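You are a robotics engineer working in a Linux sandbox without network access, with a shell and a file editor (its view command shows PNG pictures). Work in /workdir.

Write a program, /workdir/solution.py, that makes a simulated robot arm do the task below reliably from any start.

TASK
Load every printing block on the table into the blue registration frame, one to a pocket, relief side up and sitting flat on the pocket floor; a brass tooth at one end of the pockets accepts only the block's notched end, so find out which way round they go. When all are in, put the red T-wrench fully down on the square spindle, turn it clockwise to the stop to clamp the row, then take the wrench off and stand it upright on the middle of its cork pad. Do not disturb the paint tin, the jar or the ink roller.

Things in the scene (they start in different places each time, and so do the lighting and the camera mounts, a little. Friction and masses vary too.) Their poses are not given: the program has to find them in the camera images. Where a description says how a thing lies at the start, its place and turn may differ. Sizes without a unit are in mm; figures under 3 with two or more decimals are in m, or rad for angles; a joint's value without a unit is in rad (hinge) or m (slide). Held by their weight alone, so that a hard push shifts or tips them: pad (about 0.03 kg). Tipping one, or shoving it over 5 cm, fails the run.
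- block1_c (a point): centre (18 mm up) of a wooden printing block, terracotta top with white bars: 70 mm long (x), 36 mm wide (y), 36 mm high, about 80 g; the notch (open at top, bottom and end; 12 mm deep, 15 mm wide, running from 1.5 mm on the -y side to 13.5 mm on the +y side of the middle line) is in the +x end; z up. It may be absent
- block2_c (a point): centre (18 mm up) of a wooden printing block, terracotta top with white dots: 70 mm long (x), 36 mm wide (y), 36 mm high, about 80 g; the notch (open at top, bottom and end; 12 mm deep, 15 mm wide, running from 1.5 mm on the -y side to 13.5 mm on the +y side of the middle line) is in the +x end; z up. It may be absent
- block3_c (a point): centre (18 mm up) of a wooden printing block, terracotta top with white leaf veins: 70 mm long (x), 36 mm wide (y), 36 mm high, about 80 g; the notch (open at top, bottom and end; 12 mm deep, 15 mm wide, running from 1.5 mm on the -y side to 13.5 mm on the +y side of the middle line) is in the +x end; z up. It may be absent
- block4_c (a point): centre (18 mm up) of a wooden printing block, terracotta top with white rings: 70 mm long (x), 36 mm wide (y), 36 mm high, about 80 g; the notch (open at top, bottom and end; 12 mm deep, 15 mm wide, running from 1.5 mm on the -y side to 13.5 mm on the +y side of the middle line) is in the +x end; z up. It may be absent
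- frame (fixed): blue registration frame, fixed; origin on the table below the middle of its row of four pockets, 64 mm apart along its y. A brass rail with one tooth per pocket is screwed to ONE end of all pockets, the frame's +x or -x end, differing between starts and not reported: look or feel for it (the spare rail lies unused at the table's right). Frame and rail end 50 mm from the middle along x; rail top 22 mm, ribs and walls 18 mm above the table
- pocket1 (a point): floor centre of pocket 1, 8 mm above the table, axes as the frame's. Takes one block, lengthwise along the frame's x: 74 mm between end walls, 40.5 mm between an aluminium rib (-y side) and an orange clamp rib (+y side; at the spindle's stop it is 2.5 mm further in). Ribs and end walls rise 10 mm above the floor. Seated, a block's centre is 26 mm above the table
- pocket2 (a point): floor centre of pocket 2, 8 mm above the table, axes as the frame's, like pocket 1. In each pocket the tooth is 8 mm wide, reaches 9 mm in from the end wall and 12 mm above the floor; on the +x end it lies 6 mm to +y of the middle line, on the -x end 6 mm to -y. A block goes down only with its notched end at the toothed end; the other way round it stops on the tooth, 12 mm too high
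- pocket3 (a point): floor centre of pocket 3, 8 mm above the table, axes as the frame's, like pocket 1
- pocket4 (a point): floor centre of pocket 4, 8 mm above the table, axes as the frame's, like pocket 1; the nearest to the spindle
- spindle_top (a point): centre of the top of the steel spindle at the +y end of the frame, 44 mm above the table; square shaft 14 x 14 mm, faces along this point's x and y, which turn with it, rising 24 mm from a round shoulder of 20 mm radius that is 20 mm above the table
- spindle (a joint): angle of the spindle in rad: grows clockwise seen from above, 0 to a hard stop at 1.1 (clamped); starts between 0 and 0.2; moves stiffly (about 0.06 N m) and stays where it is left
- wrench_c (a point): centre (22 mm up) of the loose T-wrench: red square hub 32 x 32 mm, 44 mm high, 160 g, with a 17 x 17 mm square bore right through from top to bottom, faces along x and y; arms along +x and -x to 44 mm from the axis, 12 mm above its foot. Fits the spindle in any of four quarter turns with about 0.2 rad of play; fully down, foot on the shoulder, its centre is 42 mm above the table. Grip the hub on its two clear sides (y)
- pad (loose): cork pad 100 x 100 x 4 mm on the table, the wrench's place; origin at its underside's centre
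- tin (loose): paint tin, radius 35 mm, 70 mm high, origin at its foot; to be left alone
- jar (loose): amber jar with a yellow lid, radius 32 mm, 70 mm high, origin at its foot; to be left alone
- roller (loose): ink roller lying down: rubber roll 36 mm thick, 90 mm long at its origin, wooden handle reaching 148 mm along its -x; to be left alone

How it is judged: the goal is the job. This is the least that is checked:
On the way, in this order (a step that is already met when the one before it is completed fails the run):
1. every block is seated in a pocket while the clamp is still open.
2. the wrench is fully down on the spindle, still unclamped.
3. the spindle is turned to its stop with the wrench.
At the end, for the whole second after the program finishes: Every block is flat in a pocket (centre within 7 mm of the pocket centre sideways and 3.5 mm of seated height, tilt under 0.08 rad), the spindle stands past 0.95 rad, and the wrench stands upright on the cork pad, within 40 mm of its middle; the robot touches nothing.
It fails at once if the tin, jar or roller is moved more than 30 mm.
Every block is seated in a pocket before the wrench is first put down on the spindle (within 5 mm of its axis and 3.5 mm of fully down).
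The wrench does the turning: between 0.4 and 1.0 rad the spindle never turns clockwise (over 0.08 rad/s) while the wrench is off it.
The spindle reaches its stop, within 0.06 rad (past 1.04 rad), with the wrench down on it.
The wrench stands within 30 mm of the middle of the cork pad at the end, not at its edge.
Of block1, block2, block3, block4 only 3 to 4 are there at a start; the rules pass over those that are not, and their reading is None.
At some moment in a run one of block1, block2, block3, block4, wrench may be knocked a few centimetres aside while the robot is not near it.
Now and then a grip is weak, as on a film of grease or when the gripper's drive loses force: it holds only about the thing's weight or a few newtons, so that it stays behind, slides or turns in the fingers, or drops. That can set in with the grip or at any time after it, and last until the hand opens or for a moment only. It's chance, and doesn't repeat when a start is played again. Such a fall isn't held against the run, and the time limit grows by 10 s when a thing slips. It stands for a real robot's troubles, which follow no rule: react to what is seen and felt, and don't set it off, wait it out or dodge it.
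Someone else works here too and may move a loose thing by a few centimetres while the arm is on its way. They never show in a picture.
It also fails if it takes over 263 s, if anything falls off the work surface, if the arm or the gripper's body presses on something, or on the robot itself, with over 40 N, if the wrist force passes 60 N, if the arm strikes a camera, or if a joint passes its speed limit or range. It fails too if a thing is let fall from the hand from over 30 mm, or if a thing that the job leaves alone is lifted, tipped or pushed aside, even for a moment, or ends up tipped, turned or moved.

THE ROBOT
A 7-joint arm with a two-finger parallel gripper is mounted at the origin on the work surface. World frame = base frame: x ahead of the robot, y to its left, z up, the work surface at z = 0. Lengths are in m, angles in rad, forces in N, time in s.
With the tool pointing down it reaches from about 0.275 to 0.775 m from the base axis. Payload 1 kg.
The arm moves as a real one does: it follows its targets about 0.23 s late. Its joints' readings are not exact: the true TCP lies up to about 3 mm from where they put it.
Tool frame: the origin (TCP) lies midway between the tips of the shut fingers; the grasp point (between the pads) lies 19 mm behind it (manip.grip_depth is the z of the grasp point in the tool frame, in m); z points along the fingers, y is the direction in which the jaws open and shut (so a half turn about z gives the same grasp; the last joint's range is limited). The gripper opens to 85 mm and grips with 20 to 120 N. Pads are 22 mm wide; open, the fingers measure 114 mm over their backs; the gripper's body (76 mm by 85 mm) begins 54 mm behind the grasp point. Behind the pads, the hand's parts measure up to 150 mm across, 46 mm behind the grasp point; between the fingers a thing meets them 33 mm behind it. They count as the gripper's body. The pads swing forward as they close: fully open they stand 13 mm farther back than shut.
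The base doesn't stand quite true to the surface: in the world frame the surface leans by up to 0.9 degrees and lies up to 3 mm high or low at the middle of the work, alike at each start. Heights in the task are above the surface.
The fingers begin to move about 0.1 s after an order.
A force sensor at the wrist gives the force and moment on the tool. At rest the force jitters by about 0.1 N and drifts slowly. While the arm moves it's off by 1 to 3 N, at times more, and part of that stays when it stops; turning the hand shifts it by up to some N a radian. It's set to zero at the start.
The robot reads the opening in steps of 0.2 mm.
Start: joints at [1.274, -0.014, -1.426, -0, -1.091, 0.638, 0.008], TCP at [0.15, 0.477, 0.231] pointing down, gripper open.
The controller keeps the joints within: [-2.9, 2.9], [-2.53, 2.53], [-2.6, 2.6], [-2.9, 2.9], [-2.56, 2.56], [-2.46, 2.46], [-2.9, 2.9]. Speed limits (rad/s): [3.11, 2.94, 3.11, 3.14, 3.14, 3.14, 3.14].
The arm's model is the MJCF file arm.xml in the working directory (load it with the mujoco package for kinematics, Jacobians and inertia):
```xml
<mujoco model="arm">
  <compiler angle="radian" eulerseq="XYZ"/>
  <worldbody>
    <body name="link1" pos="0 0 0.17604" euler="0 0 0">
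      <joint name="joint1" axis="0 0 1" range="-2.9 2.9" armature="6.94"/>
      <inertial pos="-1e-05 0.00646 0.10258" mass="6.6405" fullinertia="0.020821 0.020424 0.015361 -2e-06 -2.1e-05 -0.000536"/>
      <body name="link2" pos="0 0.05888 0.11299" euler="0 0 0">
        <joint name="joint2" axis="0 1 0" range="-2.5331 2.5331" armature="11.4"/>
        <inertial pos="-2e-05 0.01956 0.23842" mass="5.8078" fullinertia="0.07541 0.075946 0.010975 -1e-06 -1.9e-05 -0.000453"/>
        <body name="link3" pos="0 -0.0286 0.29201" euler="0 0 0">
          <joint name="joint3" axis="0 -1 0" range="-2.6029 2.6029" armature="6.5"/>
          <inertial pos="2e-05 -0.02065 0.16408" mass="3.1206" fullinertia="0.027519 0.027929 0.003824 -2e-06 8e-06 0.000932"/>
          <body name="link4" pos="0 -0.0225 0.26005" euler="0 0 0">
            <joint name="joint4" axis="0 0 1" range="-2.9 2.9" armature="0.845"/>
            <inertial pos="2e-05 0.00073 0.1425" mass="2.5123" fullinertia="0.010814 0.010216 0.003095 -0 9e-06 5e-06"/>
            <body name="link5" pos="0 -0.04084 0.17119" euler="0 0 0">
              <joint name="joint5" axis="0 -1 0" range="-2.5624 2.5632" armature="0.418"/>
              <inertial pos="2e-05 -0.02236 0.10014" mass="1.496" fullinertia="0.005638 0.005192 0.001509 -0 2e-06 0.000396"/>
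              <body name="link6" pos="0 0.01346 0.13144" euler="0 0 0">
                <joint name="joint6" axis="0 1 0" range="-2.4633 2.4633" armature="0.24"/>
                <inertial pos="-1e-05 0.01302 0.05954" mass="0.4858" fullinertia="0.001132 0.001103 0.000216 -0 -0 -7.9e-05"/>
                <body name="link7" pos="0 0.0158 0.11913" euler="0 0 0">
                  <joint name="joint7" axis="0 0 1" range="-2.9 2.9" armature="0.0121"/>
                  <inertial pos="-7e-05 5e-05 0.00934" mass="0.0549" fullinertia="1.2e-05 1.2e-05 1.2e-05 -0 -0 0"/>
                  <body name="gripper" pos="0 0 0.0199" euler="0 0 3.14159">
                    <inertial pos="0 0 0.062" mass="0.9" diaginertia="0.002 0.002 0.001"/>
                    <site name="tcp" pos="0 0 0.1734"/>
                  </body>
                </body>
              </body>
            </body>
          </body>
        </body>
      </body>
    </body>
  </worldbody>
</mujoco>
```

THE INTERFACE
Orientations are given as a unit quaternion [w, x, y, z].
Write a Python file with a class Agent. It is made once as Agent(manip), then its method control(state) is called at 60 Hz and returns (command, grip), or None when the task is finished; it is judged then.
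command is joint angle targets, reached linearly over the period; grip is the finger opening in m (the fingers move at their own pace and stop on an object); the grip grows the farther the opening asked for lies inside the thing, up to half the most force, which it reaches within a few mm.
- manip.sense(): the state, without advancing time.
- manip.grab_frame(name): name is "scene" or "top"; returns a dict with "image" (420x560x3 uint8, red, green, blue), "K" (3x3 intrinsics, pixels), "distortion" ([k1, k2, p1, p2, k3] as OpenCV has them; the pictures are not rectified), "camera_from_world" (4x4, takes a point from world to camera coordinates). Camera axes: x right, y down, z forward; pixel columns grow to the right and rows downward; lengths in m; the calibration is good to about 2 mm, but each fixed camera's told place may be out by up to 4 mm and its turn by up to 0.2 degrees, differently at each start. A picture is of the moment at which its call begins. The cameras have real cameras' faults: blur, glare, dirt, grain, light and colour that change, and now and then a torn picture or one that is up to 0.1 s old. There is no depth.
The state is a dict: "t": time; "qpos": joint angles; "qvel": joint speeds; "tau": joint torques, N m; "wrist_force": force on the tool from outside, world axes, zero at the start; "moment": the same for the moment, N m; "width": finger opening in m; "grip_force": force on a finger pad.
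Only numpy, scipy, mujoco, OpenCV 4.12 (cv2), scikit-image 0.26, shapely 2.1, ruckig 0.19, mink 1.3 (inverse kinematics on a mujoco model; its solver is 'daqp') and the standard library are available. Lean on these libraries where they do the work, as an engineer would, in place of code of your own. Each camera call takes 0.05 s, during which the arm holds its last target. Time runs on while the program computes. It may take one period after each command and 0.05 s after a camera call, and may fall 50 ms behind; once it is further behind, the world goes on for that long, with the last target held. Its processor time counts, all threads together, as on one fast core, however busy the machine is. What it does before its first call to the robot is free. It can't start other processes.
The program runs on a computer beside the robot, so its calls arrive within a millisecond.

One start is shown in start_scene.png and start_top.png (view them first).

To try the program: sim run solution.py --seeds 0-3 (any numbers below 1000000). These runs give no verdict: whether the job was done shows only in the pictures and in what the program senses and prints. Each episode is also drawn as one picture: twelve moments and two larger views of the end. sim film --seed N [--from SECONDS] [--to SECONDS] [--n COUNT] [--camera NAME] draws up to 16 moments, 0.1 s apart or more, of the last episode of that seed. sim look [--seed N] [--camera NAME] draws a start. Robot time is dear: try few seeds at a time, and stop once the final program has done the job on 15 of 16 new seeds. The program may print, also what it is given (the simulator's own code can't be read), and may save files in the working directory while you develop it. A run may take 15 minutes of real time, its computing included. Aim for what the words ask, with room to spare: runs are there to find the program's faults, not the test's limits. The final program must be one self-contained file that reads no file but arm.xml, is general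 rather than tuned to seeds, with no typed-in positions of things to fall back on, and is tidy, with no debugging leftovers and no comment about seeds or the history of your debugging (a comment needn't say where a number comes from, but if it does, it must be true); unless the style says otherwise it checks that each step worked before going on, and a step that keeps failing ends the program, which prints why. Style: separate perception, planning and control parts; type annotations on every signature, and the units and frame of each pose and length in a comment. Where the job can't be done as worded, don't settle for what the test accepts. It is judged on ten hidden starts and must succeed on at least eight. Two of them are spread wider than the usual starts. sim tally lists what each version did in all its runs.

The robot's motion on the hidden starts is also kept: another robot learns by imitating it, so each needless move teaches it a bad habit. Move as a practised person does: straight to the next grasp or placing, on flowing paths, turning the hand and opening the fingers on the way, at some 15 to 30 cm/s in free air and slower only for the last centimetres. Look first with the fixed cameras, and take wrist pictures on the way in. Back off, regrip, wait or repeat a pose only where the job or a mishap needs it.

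View /workdir/start_scene.png

View /workdir/start_top.png

```bash
cd /workdir; ls -la; cat arm.xml | head -5; sim --help; sim run --help; sim look --help; sim film --help; nproc; python -V
```

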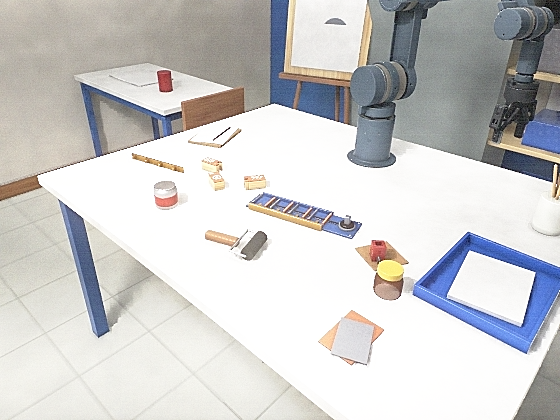

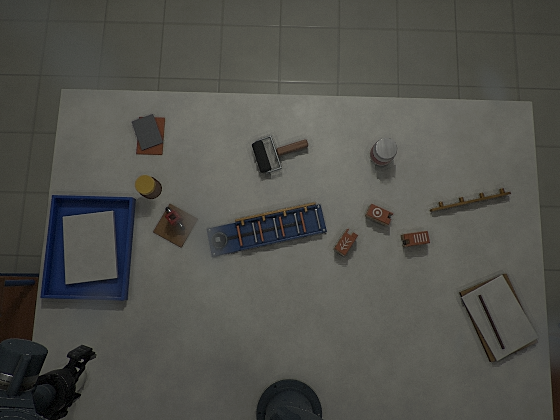

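```text
total 640
drwxr-xr-x  3 agent agent   4096 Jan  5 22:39 .
drwxr-xr-x 23 root  root    4096 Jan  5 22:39 ..
-rw-r--r--  1 agent agent   2422 Jan  1  1970 arm.xml
drwxr-xr-x  2 agent agent   4096 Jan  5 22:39 pics
-rw-r--r--  1 agent agent 338507 Jan  1  1970 start_scene.png
-rw-r--r--  1 agent agent 295880 Jan  1  1970 start_top.png
<mujoco model="arm">
  <compiler angle="radian" eulerseq="XYZ"/>
  <worldbody>
    <body name="link1" pos="0 0 0.17604" euler="0 0 0">
      <joint name="joint1" axis="0 0 1" range="-2.9 2.9" armature="6.94"/>
usage: sim [-h] {run,look,film,tally} ...

positional arguments:
  {run,look,film,tally}

options:
  -h, --help            show this help message and exit
usage: sim run [-h] [--seeds SEEDS] [--film] program

positional arguments:
  program

options:
  -h, --help     show this help message and exit
  --seeds SEEDS
  --film
usage: sim look [-h] [--seed SEED] [--camera CAMERA]

options:
  -h, --help       show this help message and exit
  --seed SEED
  --camera CAMERA
usage: sim film [-h] [--seed SEED] [--from START] [--to STOP] [--n N]
                [--camera CAMERA]

options:
  -h, --help       show this help message and exit
  --seed SEED
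  --from START
  --to STOP
  --n N
  --camera CAMERA
4
Python 3.13.15
```

```bash
cd /workdir; mkdir -p data; cat > cap.py <<'E'
import pickle, numpy as np, time, os, hashlib
class Agent:
    def __init__(s, m):
        s.m=m
    def control(s, st):
        fr={n:[] for n in('top','scene')}
        for i in range(5):
            for n in fr: fr[n].append(s.m.grab_frame(n))
        h=hashlib.md5(np.array(fr['top'][0]['camera_from_world']).tobytes()).hexdigest()[:6]
        pickle.dump(fr,open(f'data/{h}.pkl','wb'))
        print('ID',h, st, s.m.grip_depth, [a for a in dir(s.m) if a[0]!='_'])
        for n in fr: print({k:v for k,v in fr[n][0].items() if k!='image'})
        return None
E
time sim run cap.py --seeds 0-1; ls data pics
```

```text
seed 0: ran (1.8 s)
  peaks (forces smoothed over 0.04 s; joint_speed as a share of its limit): {'wrist_N': 0.07, 'joint_speed': 0.0}
  printed:
    ID 18d3d1 {'t': 0.0, 'qpos': array([ 1.27358025e+00, -1.37543476e-02, -1.42673848e+00,  5.73927591e-05,
           -1.09149167e+00,  6.38364255e-01,  7.62539333e-03]), 'qvel': array([-1.50525861e-03, -5.75493317e-04, -1.49791782e-03,  3.05039193e-04,
            3.52816933e-04,  1.34539593e-03,  3.09756385e-06]), 'tau': array([ 3.79794040e-01, -2.83625599e+01,  3.65485406e+01, -1.00365742e+00,
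            1.93848428e+00,  6.10241296e-03,  3.61618633e-03]), 'wrist_force': array([0., 0., 0.]), 'moment': array([-0.00171208, -0.00110744, -0.00257524]), 'grip_force': 0.0, 'width': 0.08549999999999999} -0.0187 ['Unreachable', 'grab_frame', 'grip_depth', 'sense']
    {'K': array([[404.2675    ,   0.        , 282.69666667],
           [  0.        , 404.39      , 211.36083333],
           [  0.        ,   0.        ,   1.        ]]), 'distortion': array([ 5.900e-03, -4.444e-02, -1.500e-04, -7.000e-05,  3.001e-02]), 'camera_from_world': array([[-0.00593252, -0.99997421,  0.00404875,  0.01539404],
           [-0.98553422,  0.00516099, -0.16939793,  0.5671752 ],
           [ 0.16937267, -0.00499514, -0.98553942,  1.11014295],
           [ 0.        ,  0.        ,  0.        ,  1.        ]])}
    {'K': array([[424.375 ,   0.    , 271.625 ],
           [  0.    , 424.375 , 191.5625],
           [  0.    ,   0.    ,   1.    ]]), 'distortion': array([ 0.16, -0.22,  0.  ,  0.  ,  0.  ]), 'camera_from_world': array([[-0.65937258,  0.75180927, -0.00325806,  0.3434226 ],
           [ 0.3866165 ,  0.33535806, -0.85910573, -0.18330813],
           [-0.64479104, -0.56773038, -0.51178778,  1.6652711 ],
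           [ 0.        ,  0.        ,  0.        ,  1.        ]])}
seed 1: ran (1.8 s)
  peaks (forces smoothed over 0.04 s; joint_speed as a share of its limit): {'wrist_N': 0.07, 'joint_speed': 0.0}
  printed:
    ID 5368cb {'t': 0.0, 'qpos': array([ 1.27359658e+00, -1.37393823e-02, -1.42676126e+00,  4.11383944e-05,
           -1.09148706e+00,  6.38407448e-01,  7.59311664e-03]), 'qvel': array([-1.28572496e-03, -1.79564497e-05,  1.36632502e-03,  1.60378950e-03,
            5.41266097e-04,  2.05844893e-04,  4.33203998e-04]), 'tau': array([ 3.80319069e-01, -2.83586532e+01,  3.65504187e+01, -9.99006919e-01,
            1.94196433e+00,  7.60286436e-03,  3.55501772e-03]), 'wrist_force': array([0., 0., 0.]), 'moment': array([ 0.00254127, -0.00581432,  0.00172022]), 'grip_force': 0.0, 'width': 0.08549999999999999} -0.0187 ['Unreachable', 'grab_frame', 'grip_depth', 'sense']
    {'K': array([[404.2675    ,   0.        , 282.69666667],
           [  0.        , 404.39      , 211.36083333],
           [  0.        ,   0.        ,   1.        ]]), 'distortion': array([ 5.900e-03, -4.444e-02, -1.500e-04, -7.000e-05,  3.001e-02]), 'camera_from_world': array([[-1.99682277e-02, -9.99800232e-01, -8.75252461e-04,
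             3.60371170e-02],
           [-9.83880114e-01,  1.98058566e-02, -1.77729148e-01,
             5.64920479e-01],
           [ 1.77710978e-01, -2.68779260e-03, -9.84079054e-01,
             1.13008903e+00],
           [ 0.00000000e+00,  0.00000000e+00,  0.00000000e+00,
             1.00000000e+00]])}
    {'K': array([[424.375 ,   0.    , 271.625 ],
           [  0.    , 424.375 , 191.5625],
           [  0.    ,   0.    ,   1.    ]]), 'distortion': array([ 0.16, -0.22,  0.  ,  0.  ,  0.  ]), 'camera_from_world': array([[-0.64215341,  0.76656872, -0.00337638,  0.32719349],
           [ 0.38485053,  0.31857322, -0.86625699, -0.18875334],
           [-0.66296989, -0.55756928, -0.49958725,  1.64520814],
           [ 0.        ,  0.        ,  0.        ,  1.        ]])}
2 run
data:
18d3d1.pkl
5368cb.pkl

pics:

real	0m8.666s
user	0m0.052s
sys	0m0.012s
```

```bash
cd /workdir; mv data/18d3d1.pkl data/s0.pkl; mv data/5368cb.pkl data/s1.pkl; sim run cap.py --seeds 2-23 > cap.log; python - <<'E'
import re,os
t=open('cap.log').read()
for s,h in re.findall(r'seed (\d+):.*?ID (\w+)',t,re.S): os.rename(f'data/{h}.pkl',f'data/s{s}.pkl')
import pickle,cv2,numpy as np
N=len(os.listdir('data'));print(N)
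for cam in('top','scene'):
  for k in range(0,N,12):
    ims=[pickle.load(open(f'data/s{i}.pkl','rb'))[cam][0]['image'][70:400] for i in range(k,k+12)]
    cv2.imwrite(f'm_{cam}{k}.png',np.vstack([np.hstack(ims[i:i+3]) for i in range(0,12,3)])[...,::-1])
E
tail -3 cap.log
```

View /workdir/m_top0.png

View /workdir/m_top12.png

View /workdir/m_scene0.png

```text
24
           [-0.66076758, -0.57931858, -0.47725903,  1.6679281 ],
           [ 0.        ,  0.        ,  0.        ,  1.        ]])}
22 run
```

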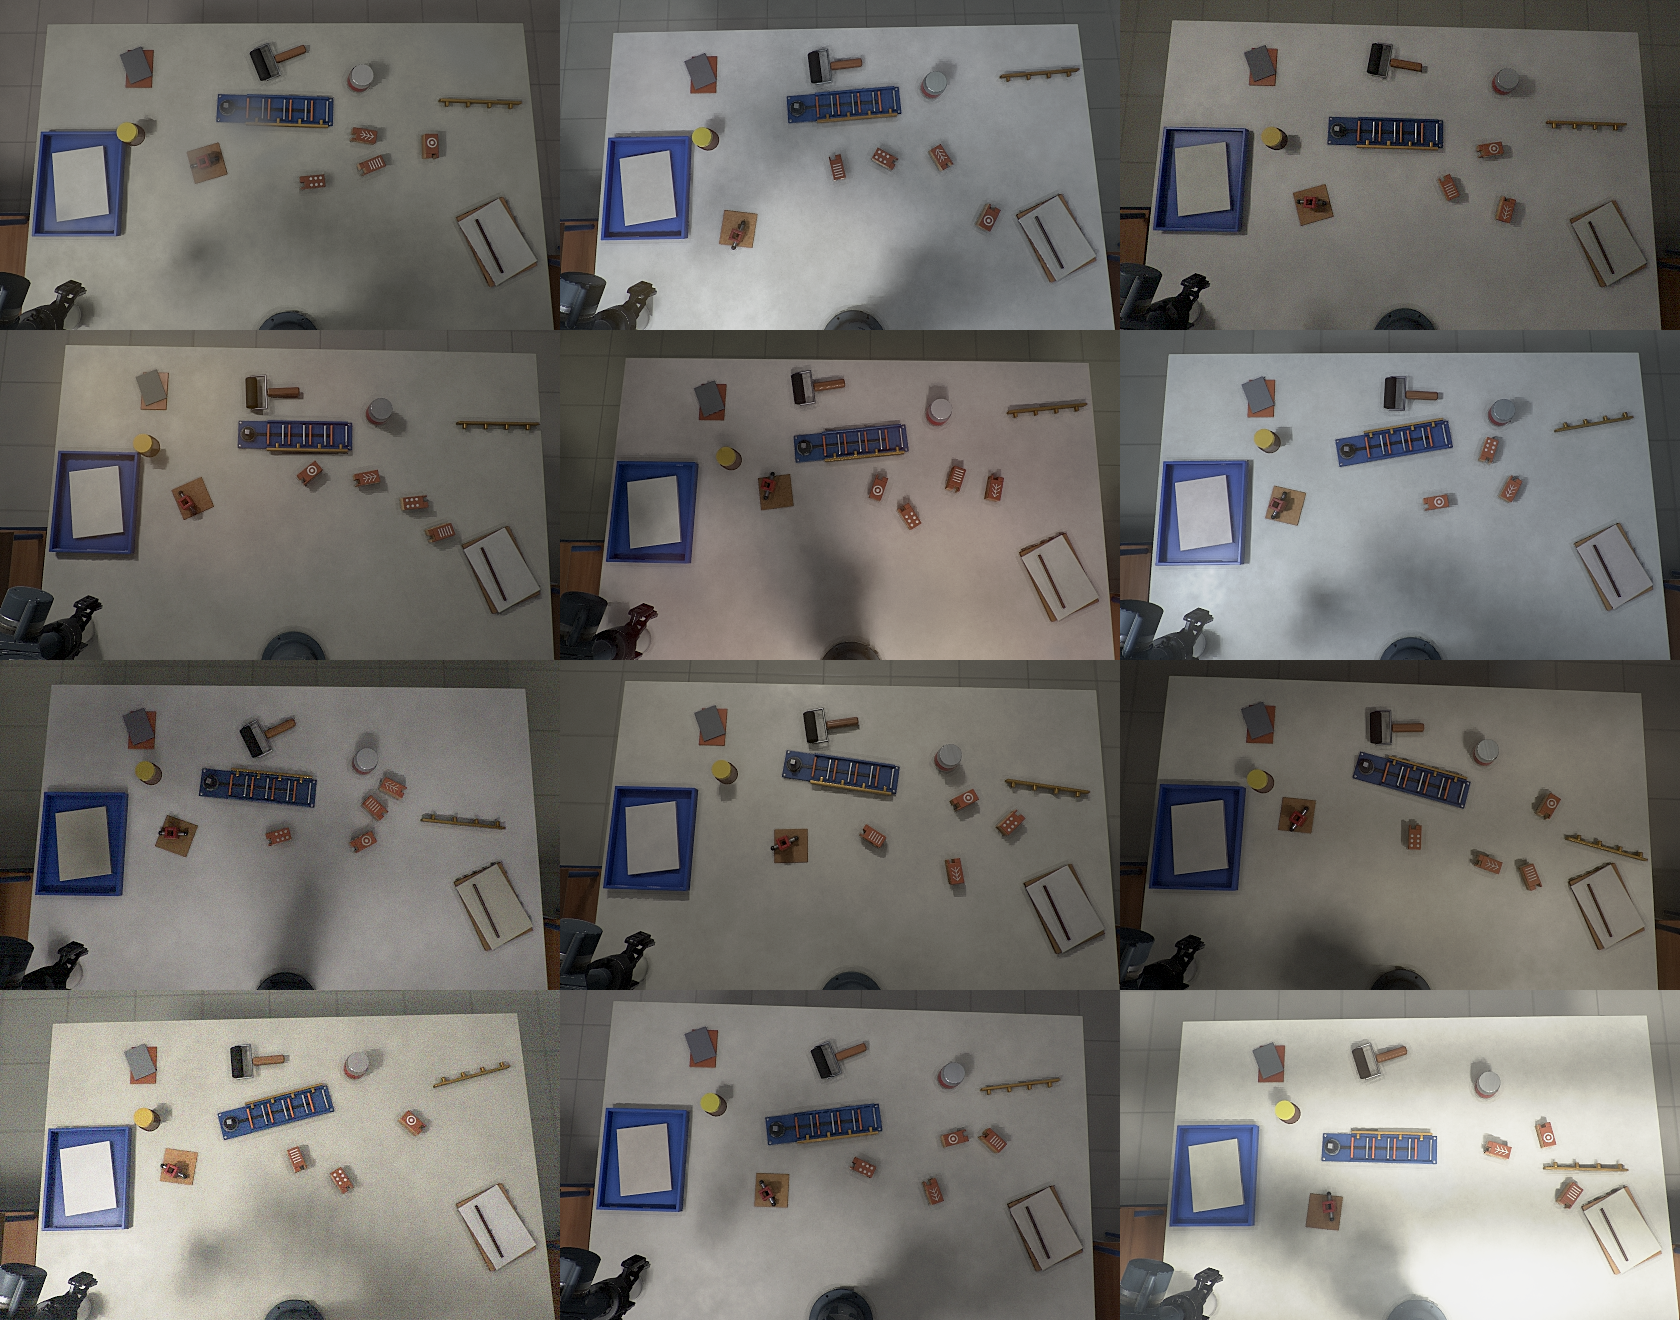

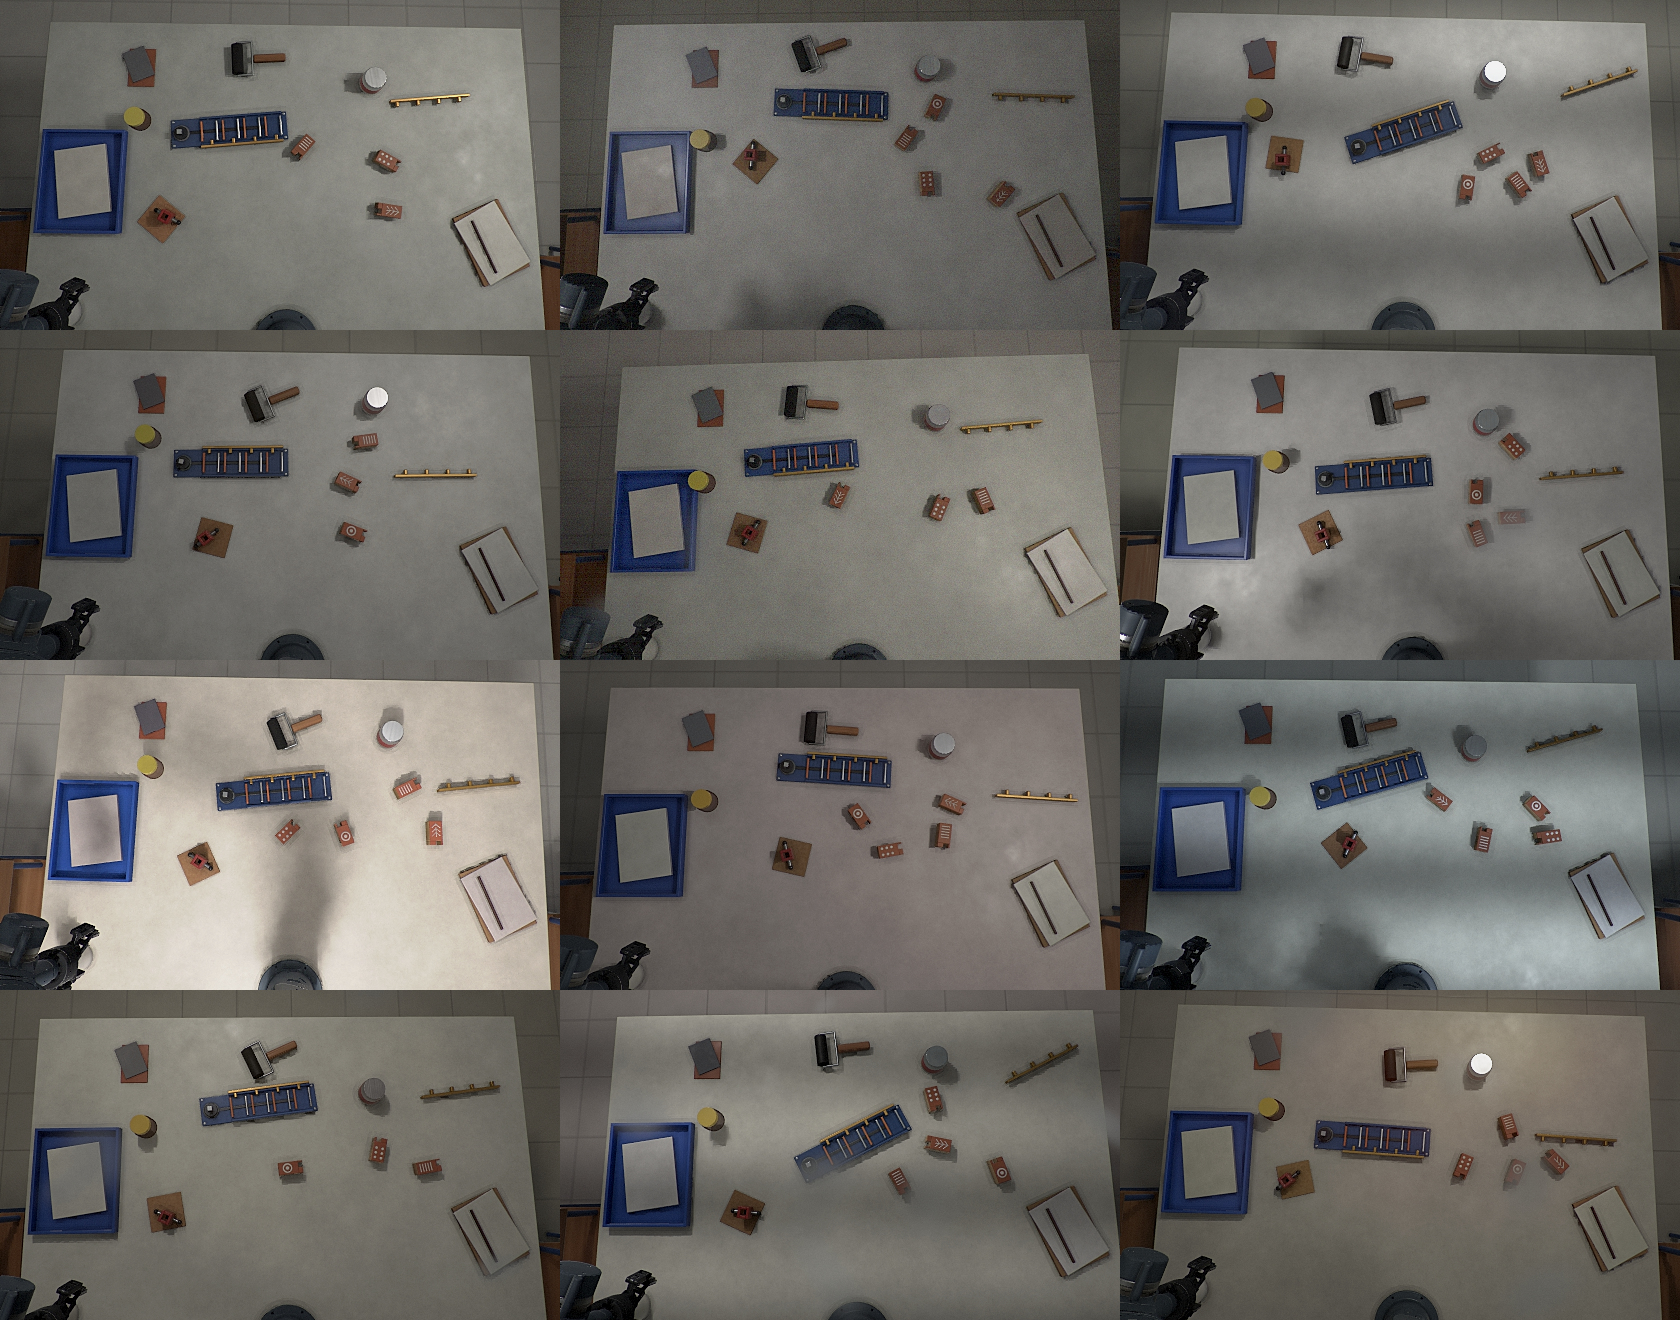

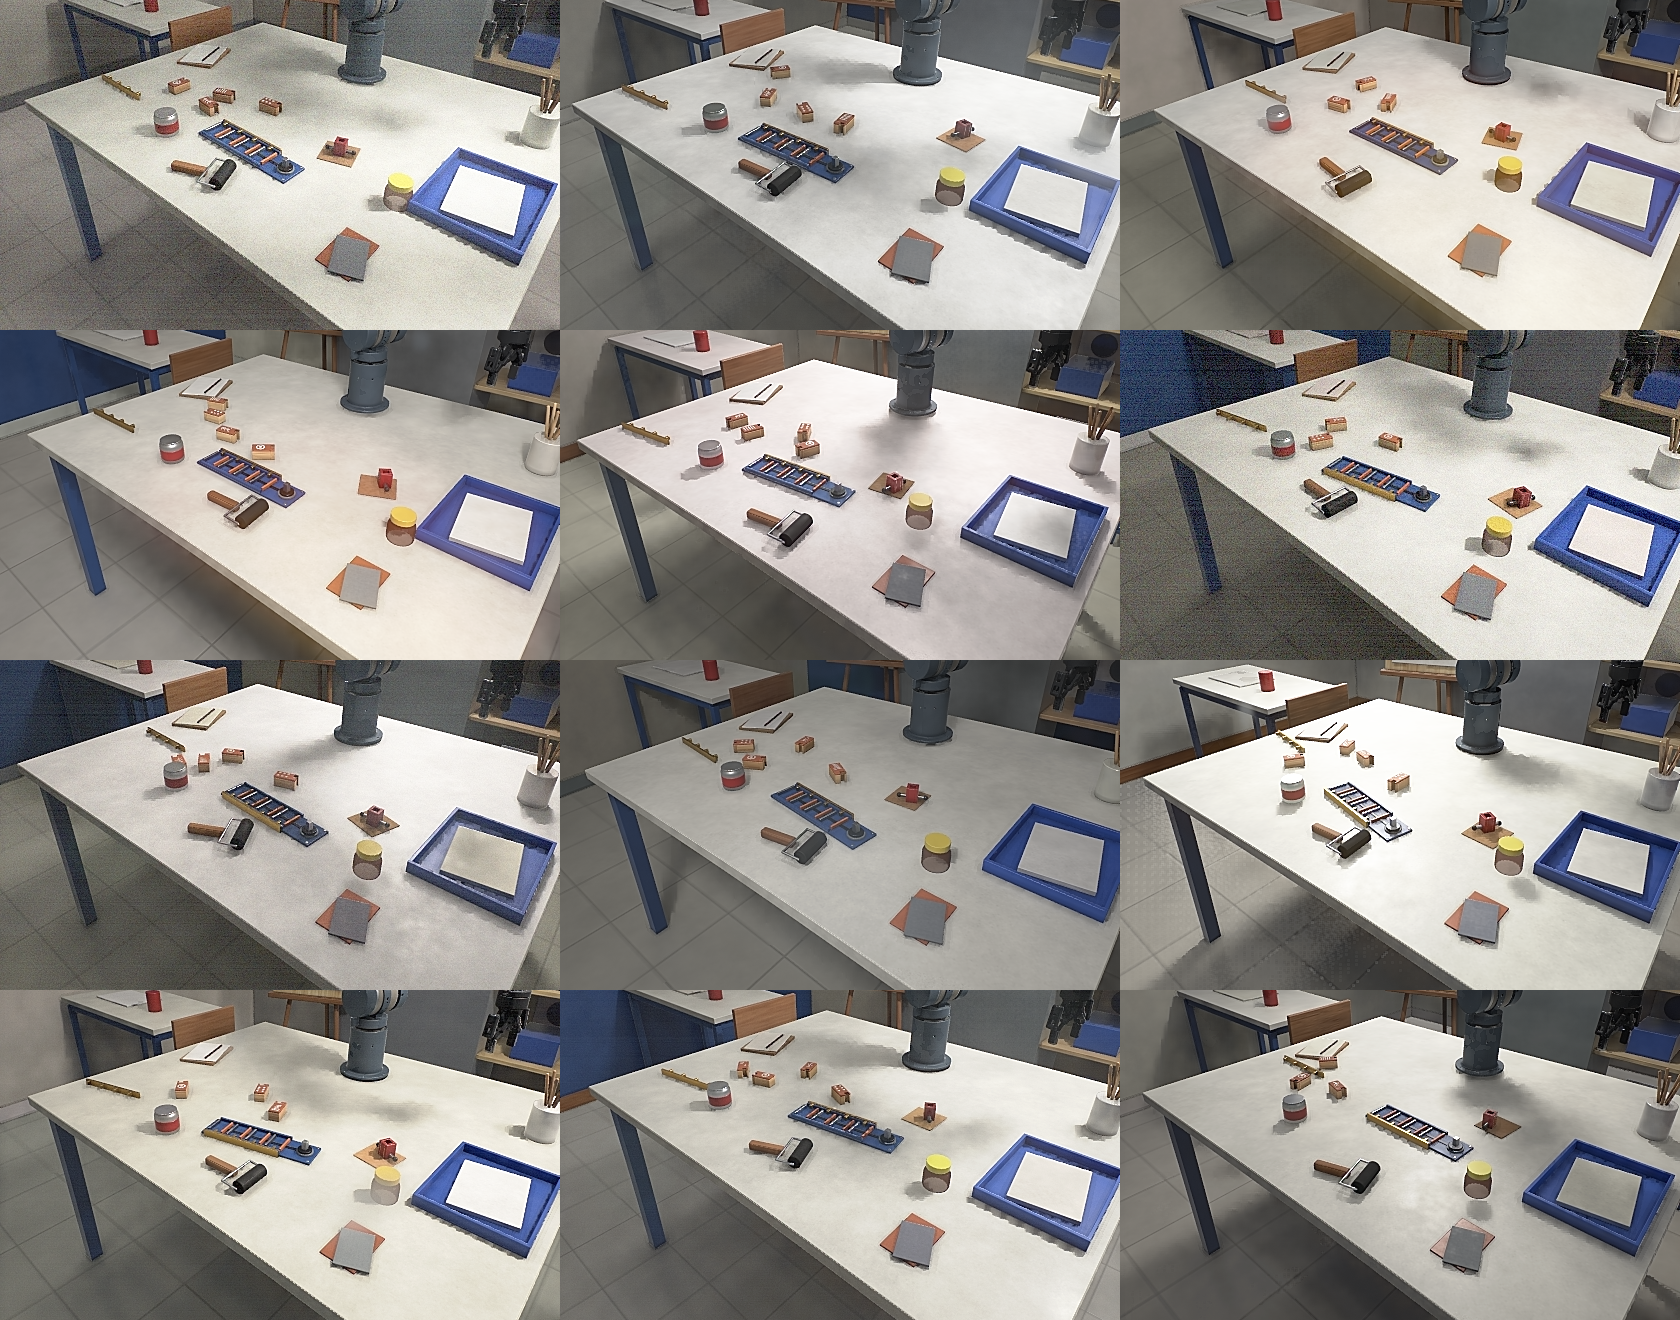

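```bash
cd /workdir; cat > u.py <<'E'
import pickle,cv2,numpy as np
def load(i,cam='top'):
    fr=pickle.load(open(f'data/s{i}.pkl','rb'))[cam]
    f=dict(fr[0]); f['image']=np.median([x['image'] for x in fr],0).astype(np.float32); return f
def proj(f,P):
    T=f['camera_from_world'];c=P@T[:3,:3].T+T[:3,3];x=c[...,0]/c[...,2];y=c[...,1]/c[...,2]
    k1,k2,p1,p2,k3=f['distortion'];r=x*x+y*y;g=1+r*(k1+r*(k2+r*k3));K=f['K']
    return np.stack([K[0,0]*(x*g+2*p1*x*y+p2*(r+2*x*x))+K[0,2],K[1,1]*(y*g+p1*(r+2*y*y)+2*p2*x*y)+K[1,2]],-1)
def rect(f,x,y,yaw,z,hx,hy,res):
    a=np.arange(hx,-hx,-res);b=np.arange(hy,-hy,-res);A,B=np.meshgrid(a,b,indexing='ij');c,s=np.cos(yaw),np.sin(yaw)
    uv=proj(f,np.stack([x+c*A-s*B,y+s*A+c*B,0*A+z],-1)).astype(np.float32)
    return cv2.remap(f['image'],uv[...,0],uv[...,1],cv2.INTER_CUBIC)
def save(n,im): cv2.imwrite(n,np.clip(im,0,255).astype(np.uint8)[...,::-1])
E
python - <<'E'
from u import *
ims=[]
for i in (1,9,22):
    f=load(i); T=np.linalg.inv(f['camera_from_world']);print(T[:3,3], np.linalg.inv(load(i,'scene')['camera_from_world'])[:3,3])
    im=rect(f,.5,-.05,0,.02,.2,.45,.0006); ims.append(im*190/np.median(im))
save('a.png',np.vstack(ims))
fr=pickle.load(open(f'data/s0.pkl','rb'))['top']
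print([np.std(fr[i]['image'].astype(float)-fr[0]['image']) for i in range(5)],[fr[i]['image'].mean((0,1)) for i in range(5)])
E
```

View /workdir/a.png

```text
[0.3557044  0.02787863 1.21253132] [1.3734737  0.72663298 0.65952084]
[0.36371609 0.02672774 1.21634592] [1.380181   0.75459519 0.66967413]
[0.36082448 0.01705047 1.18850146] [1.38448973 0.7629209  0.69172317]
[np.float64(0.0), np.float64(2.0160762291069116), np.float64(2.0140436384730234), np.float64(2.022109447760768), np.float64(2.019084439781057)] [array([100.37329932,  98.31960034,  92.92335884]), array([100.36856718,  98.31909864,  92.91908163]), array([100.37241497,  98.32277211,  92.92204082]), array([100.37373724,  98.32341412,  92.92329932]), array([100.37169643,  98.32224915,  92.9233631 ])]
```

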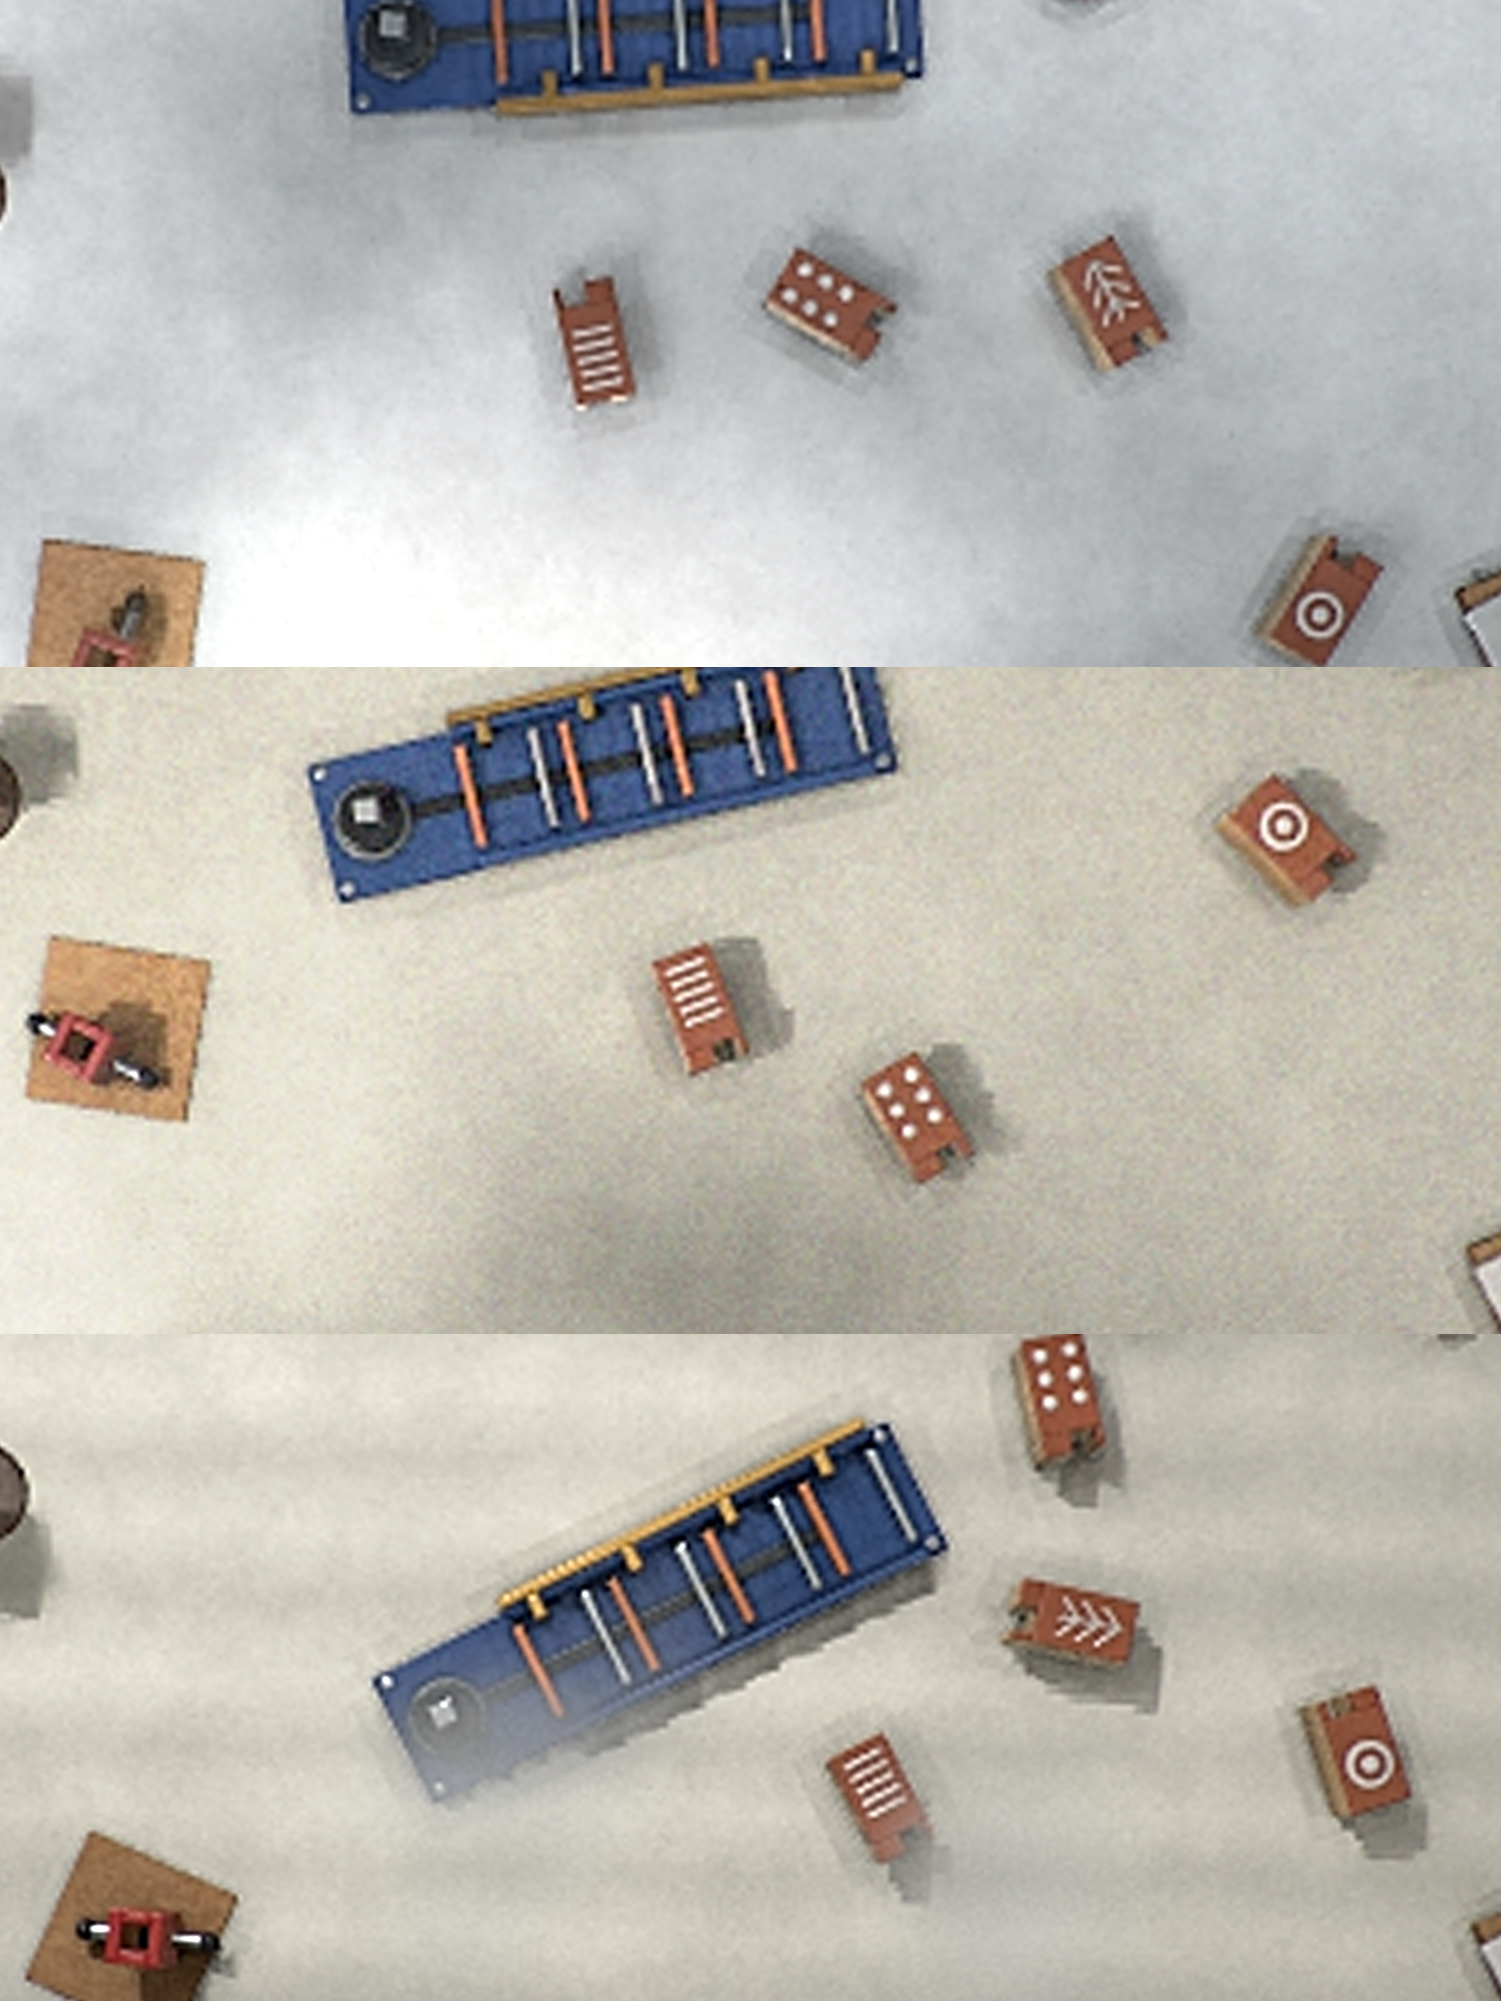

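```bash
cd /workdir; cat > probe.py <<'E'
import pickle, numpy as np, mujoco, mink, cv2, time
from scipy.spatial.transform import Rotation as R
exec(open('u.py').read())
class Agent:
    def __init__(s,m):
        s.m=m; s.M=mujoco.MjModel.from_xml_path('arm.xml'); s.c=mink.Configuration(s.M); s.d=mujoco.MjData(s.M)
        s.ft=mink.FrameTask('tcp','site',1.,.5); s.pt=mink.PostureTask(s.M,1e-3,gain=.05); s.g=None; s.log=[]; s.grip=0.085; s.tag=''
    def fk(s,q):
        s.d.qpos[:]=q; mujoco.mj_kinematics(s.M,s.d); return s.d.site_xpos[0].copy(), s.d.site_xmat[0].reshape(3,3).copy()
    def ik(s):
        Rm=R.from_euler('z',s.p[3]).as_matrix()@np.diag([1,-1,-1.])
        s.ft.set_target(mink.SE3.from_rotation_and_translation(mink.SO3.from_matrix(Rm),s.p[:3]))
        for _ in range(2): s.c.integrate_inplace(mink.solve_ik(s.c,[s.ft,s.pt],1.,'daqp',1e-9),1.)
        return s.c.q.copy()
    def mv(s,p,T):
        a=s.p.copy();n=int(T*60)
        for i in range(1,n+1):
            u=i/n; s.p=a+(np.array(p)-a)*(10*u**3-15*u**4+6*u**5); yield
    def wait(s,T):
        for i in range(int(T*60)): yield
    def run(s):
        f=s.m.grab_frame('top'); f['image']=f['image'].astype(np.float32)
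        im=cv2.GaussianBlur(rect(f,.5,0,0,.02,.4,.6,.004),(0,0),1); ch=im/im.sum(2,keepdims=True); L=np.log(im.sum(2)+1)
        ob=(np.abs(ch-np.nanmedian(ch,(0,1))).sum(2)>.08)|(np.abs(L-cv2.GaussianBlur(L,(0,0),4))>.12)
        D=cv2.distanceTransform((~ob).astype(np.uint8),cv2.DIST_L2,5)*.004
        I,J=np.nonzero(D>.085);P=np.c_[.9-I*.004,.6-J*.004];r=np.hypot(*P.T);P=P[(r>.32)&(r<.75)]
        for w in[(.35,.3),(.62,.25),(.5,.05),(.35,0),(.68,-.15),(.55,-.4),(.33,-.3)]:
            x,y=P[np.argmin(np.hypot(*(P-w).T))]; yaw=s.y0-1.27+np.arctan2(y,x); s.grip=0; s.tag='move'
            yield from s.mv([x,y,.12,yaw],1.4); yield from s.mv([x,y,.012,yaw],.9); yield from s.wait(.5)
            F0=s.st['wrist_force'].copy(); s.tag='down'
            while s.st['wrist_force'][2]-F0[2]<4 and s.p[2]>-.015: s.p[2]-=.008/60; yield
            z=s.fk(s.st['qpos'])[0]; s.tag='hold'
            yield from s.wait(.6)
            print('T',np.round(z*1000,2),np.round(s.fk(s.st['qpos'])[0]*1000,2),np.round(s.p[:3]*1000,2),np.round(s.st['wrist_force']-F0,1))
            s.tag='up';yield from s.mv([x,y,.12,yaw],.8)
    def control(s,st):
        s.st=st
        if s.g is None:
            s.c.update(st['qpos']); s.pt.set_target(st['qpos']); p,Rm=s.fk(st['qpos']); s.y0=np.arctan2(Rm[1,0],Rm[0,0]); s.p=np.r_[p,s.y0]; print(s.p); s.g=s.run()
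        try: next(s.g)
        except StopIteration:
            pickle.dump(s.log,open('probe.pkl','wb')); return None
        q=s.ik(); s.log.append(dict(st,cmd=s.p.copy(),p=s.fk(st['qpos'])[0],q=q,tag=s.tag)); return q,s.grip
E
time sim run probe.py --seeds 1-3; python -c "import matplotlib; print(matplotlib.__version__)"
```

```text
seed 1: ran (44.86 s, 0.06 s of it while the program computed)
  peaks (forces smoothed over 0.04 s; joint_speed as a share of its limit): {'wrist_N': 34.52, 'joint_speed': 0.47}; upsets: ['block3 knocked at 38.7 s']
  printed:
    [0.14993493 0.47663389 0.23068304 1.26601262]
    T [432.01 232.01  -3.38] [432.   232.02  -3.47] [432.  232.   -5.2] [-4.5 -2.8 23.4]
    T [608.02 280.01  -1.52] [608.02 280.02  -1.58] [608.   280.    -3.33] [-3.4 -2.  14.7]
    T [452.04 140.02  -2.86] [452.03 140.02  -2.95] [452.   140.    -4.67] [-5.2 -1.9 25. ]
    T [ 3.5202e+02 -1.9000e-01 -3.5200e+00] [ 3.5202e+02 -1.9000e-01 -3.6600e+00] [352.     0.    -5.33] [-5.5  1.1 34. ]
    T [ 6.3187e+02 -3.1229e+02 -1.0000e-02] [ 6.3190e+02 -3.1228e+02 -6.0000e-02] [ 632.   -312.     -1.87] [-3.2  1.7 14.1]
    T [ 552.07 -399.91   -0.84] [ 552.09 -399.91   -0.9 ] [ 552.   -400.     -2.67] [-3.1  2.3 14.7]
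    T [ 331.93 -272.13   -3.45] [ 331.92 -272.13   -3.56] [ 332.   -272.     -5.33] [-3.9  4.7 28.6]
seed 2: ran (45.25 s)
  peaks (forces smoothed over 0.04 s; joint_speed as a share of its limit): {'wrist_N': 34.51, 'joint_speed': 0.49}; upsets: ['block1 was moved 19 mm at 14.9 s']
  printed:
    [0.14991617 0.47663151 0.2306865  1.26602606]
    T [263.98 364.03  -5.77] [264.02 364.04  -5.86] [264.  364.   -7.6] [-3.  -4.9 26.8]
    T [456.02 136.04  -2.8 ] [456.01 136.03  -2.9 ] [456.   136.    -4.67] [-5.5 -1.7 24.8]
    T [460.02  52.01  -2.54] [460.01  52.02  -2.65] [460.   52.   -4.4] [-5.7 -0.9 25.4]
    T [ 3.52e+02 -2.20e-01 -3.54e+00] [ 3.5203e+02 -2.1000e-01 -3.6500e+00] [352.     0.    -5.33] [-6.2  0.4 33.9]
    T [ 6.9999e+02 -1.8409e+02  6.1000e-01] [ 7.0002e+02 -1.8406e+02  5.8000e-01] [ 700.  -184.    -1.2] [-3.3  0.5  8.9]
    T [ 552.06 -399.95   -0.81] [ 552.07 -399.95   -0.89] [ 552.   -400.     -2.67] [-3.3  2.8 14.3]
    T [ 256.06 -307.97   -4.3 ] [ 256.07 -307.98   -4.4 ] [ 256.   -308.     -6.13] [-3.4  5.3 31.2]
seed 3: ran (45.0 s, 0.07 s of it while the program computed)
  peaks (forces smoothed over 0.04 s; joint_speed as a share of its limit): {'wrist_N': 34.65, 'joint_speed': 0.44}; upsets: ['block1 was moved 25 mm at 26.2 s', 'wrench knocked at 32.2 s']
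  printed:
    [0.1499297  0.47664598 0.23068286 1.26600477]
    T [308.   292.03  -4.96] [307.99 292.03  -5.07] [308.  292.   -6.8] [-4.  -4.2 28.4]
    T [620.01 272.01  -1.36] [620.02 272.02  -1.43] [620.  272.   -3.2] [-3.4 -1.8 14.4]
    T [491.99  72.02  -2.26] [492.03  72.02  -2.34] [492.    72.    -4.13] [-5.9 -1.1 23.4]
    T [ 3.5201e+02  1.0000e-02 -3.5300e+00] [ 3.5203e+02 -2.0000e-02 -3.6500e+00] [352.     0.    -5.33] [-6.3  2.2 33.7]
    T [ 5.9995e+02 -3.2409e+02 -3.6000e-01] [ 5.9998e+02 -3.2410e+02 -3.9000e-01] [ 600.   -324.     -2.13] [-2.8  1.7  9.9]
    T [ 568.01 -412.02   -0.63] [ 568.   -412.05   -0.69] [ 568.   -412.     -2.53] [-2.9  2.  14. ]
    T [ 332.   -300.02   -3.46] [ 331.99 -300.05   -3.54] [ 332.   -300.     -5.33] [-3.9  4.3 26.9]
seed 1 drawn, picture: /workdir/pics/film_27_1.png
seed 2 drawn, picture: /workdir/pics/film_27_2.png
seed 3 drawn, picture: /workdir/pics/film_27_3.png
3 run

real	0m31.064s
user	0m0.022s
sys	0m0.007s
Traceback (most recent call last):
  File "<string>", line 1, in <module>
    import matplotlib; print(matplotlib.__version__)
    ^^^^^^^^^^^^^^^^^
ModuleNotFoundError: No module named 'matplotlib'
```

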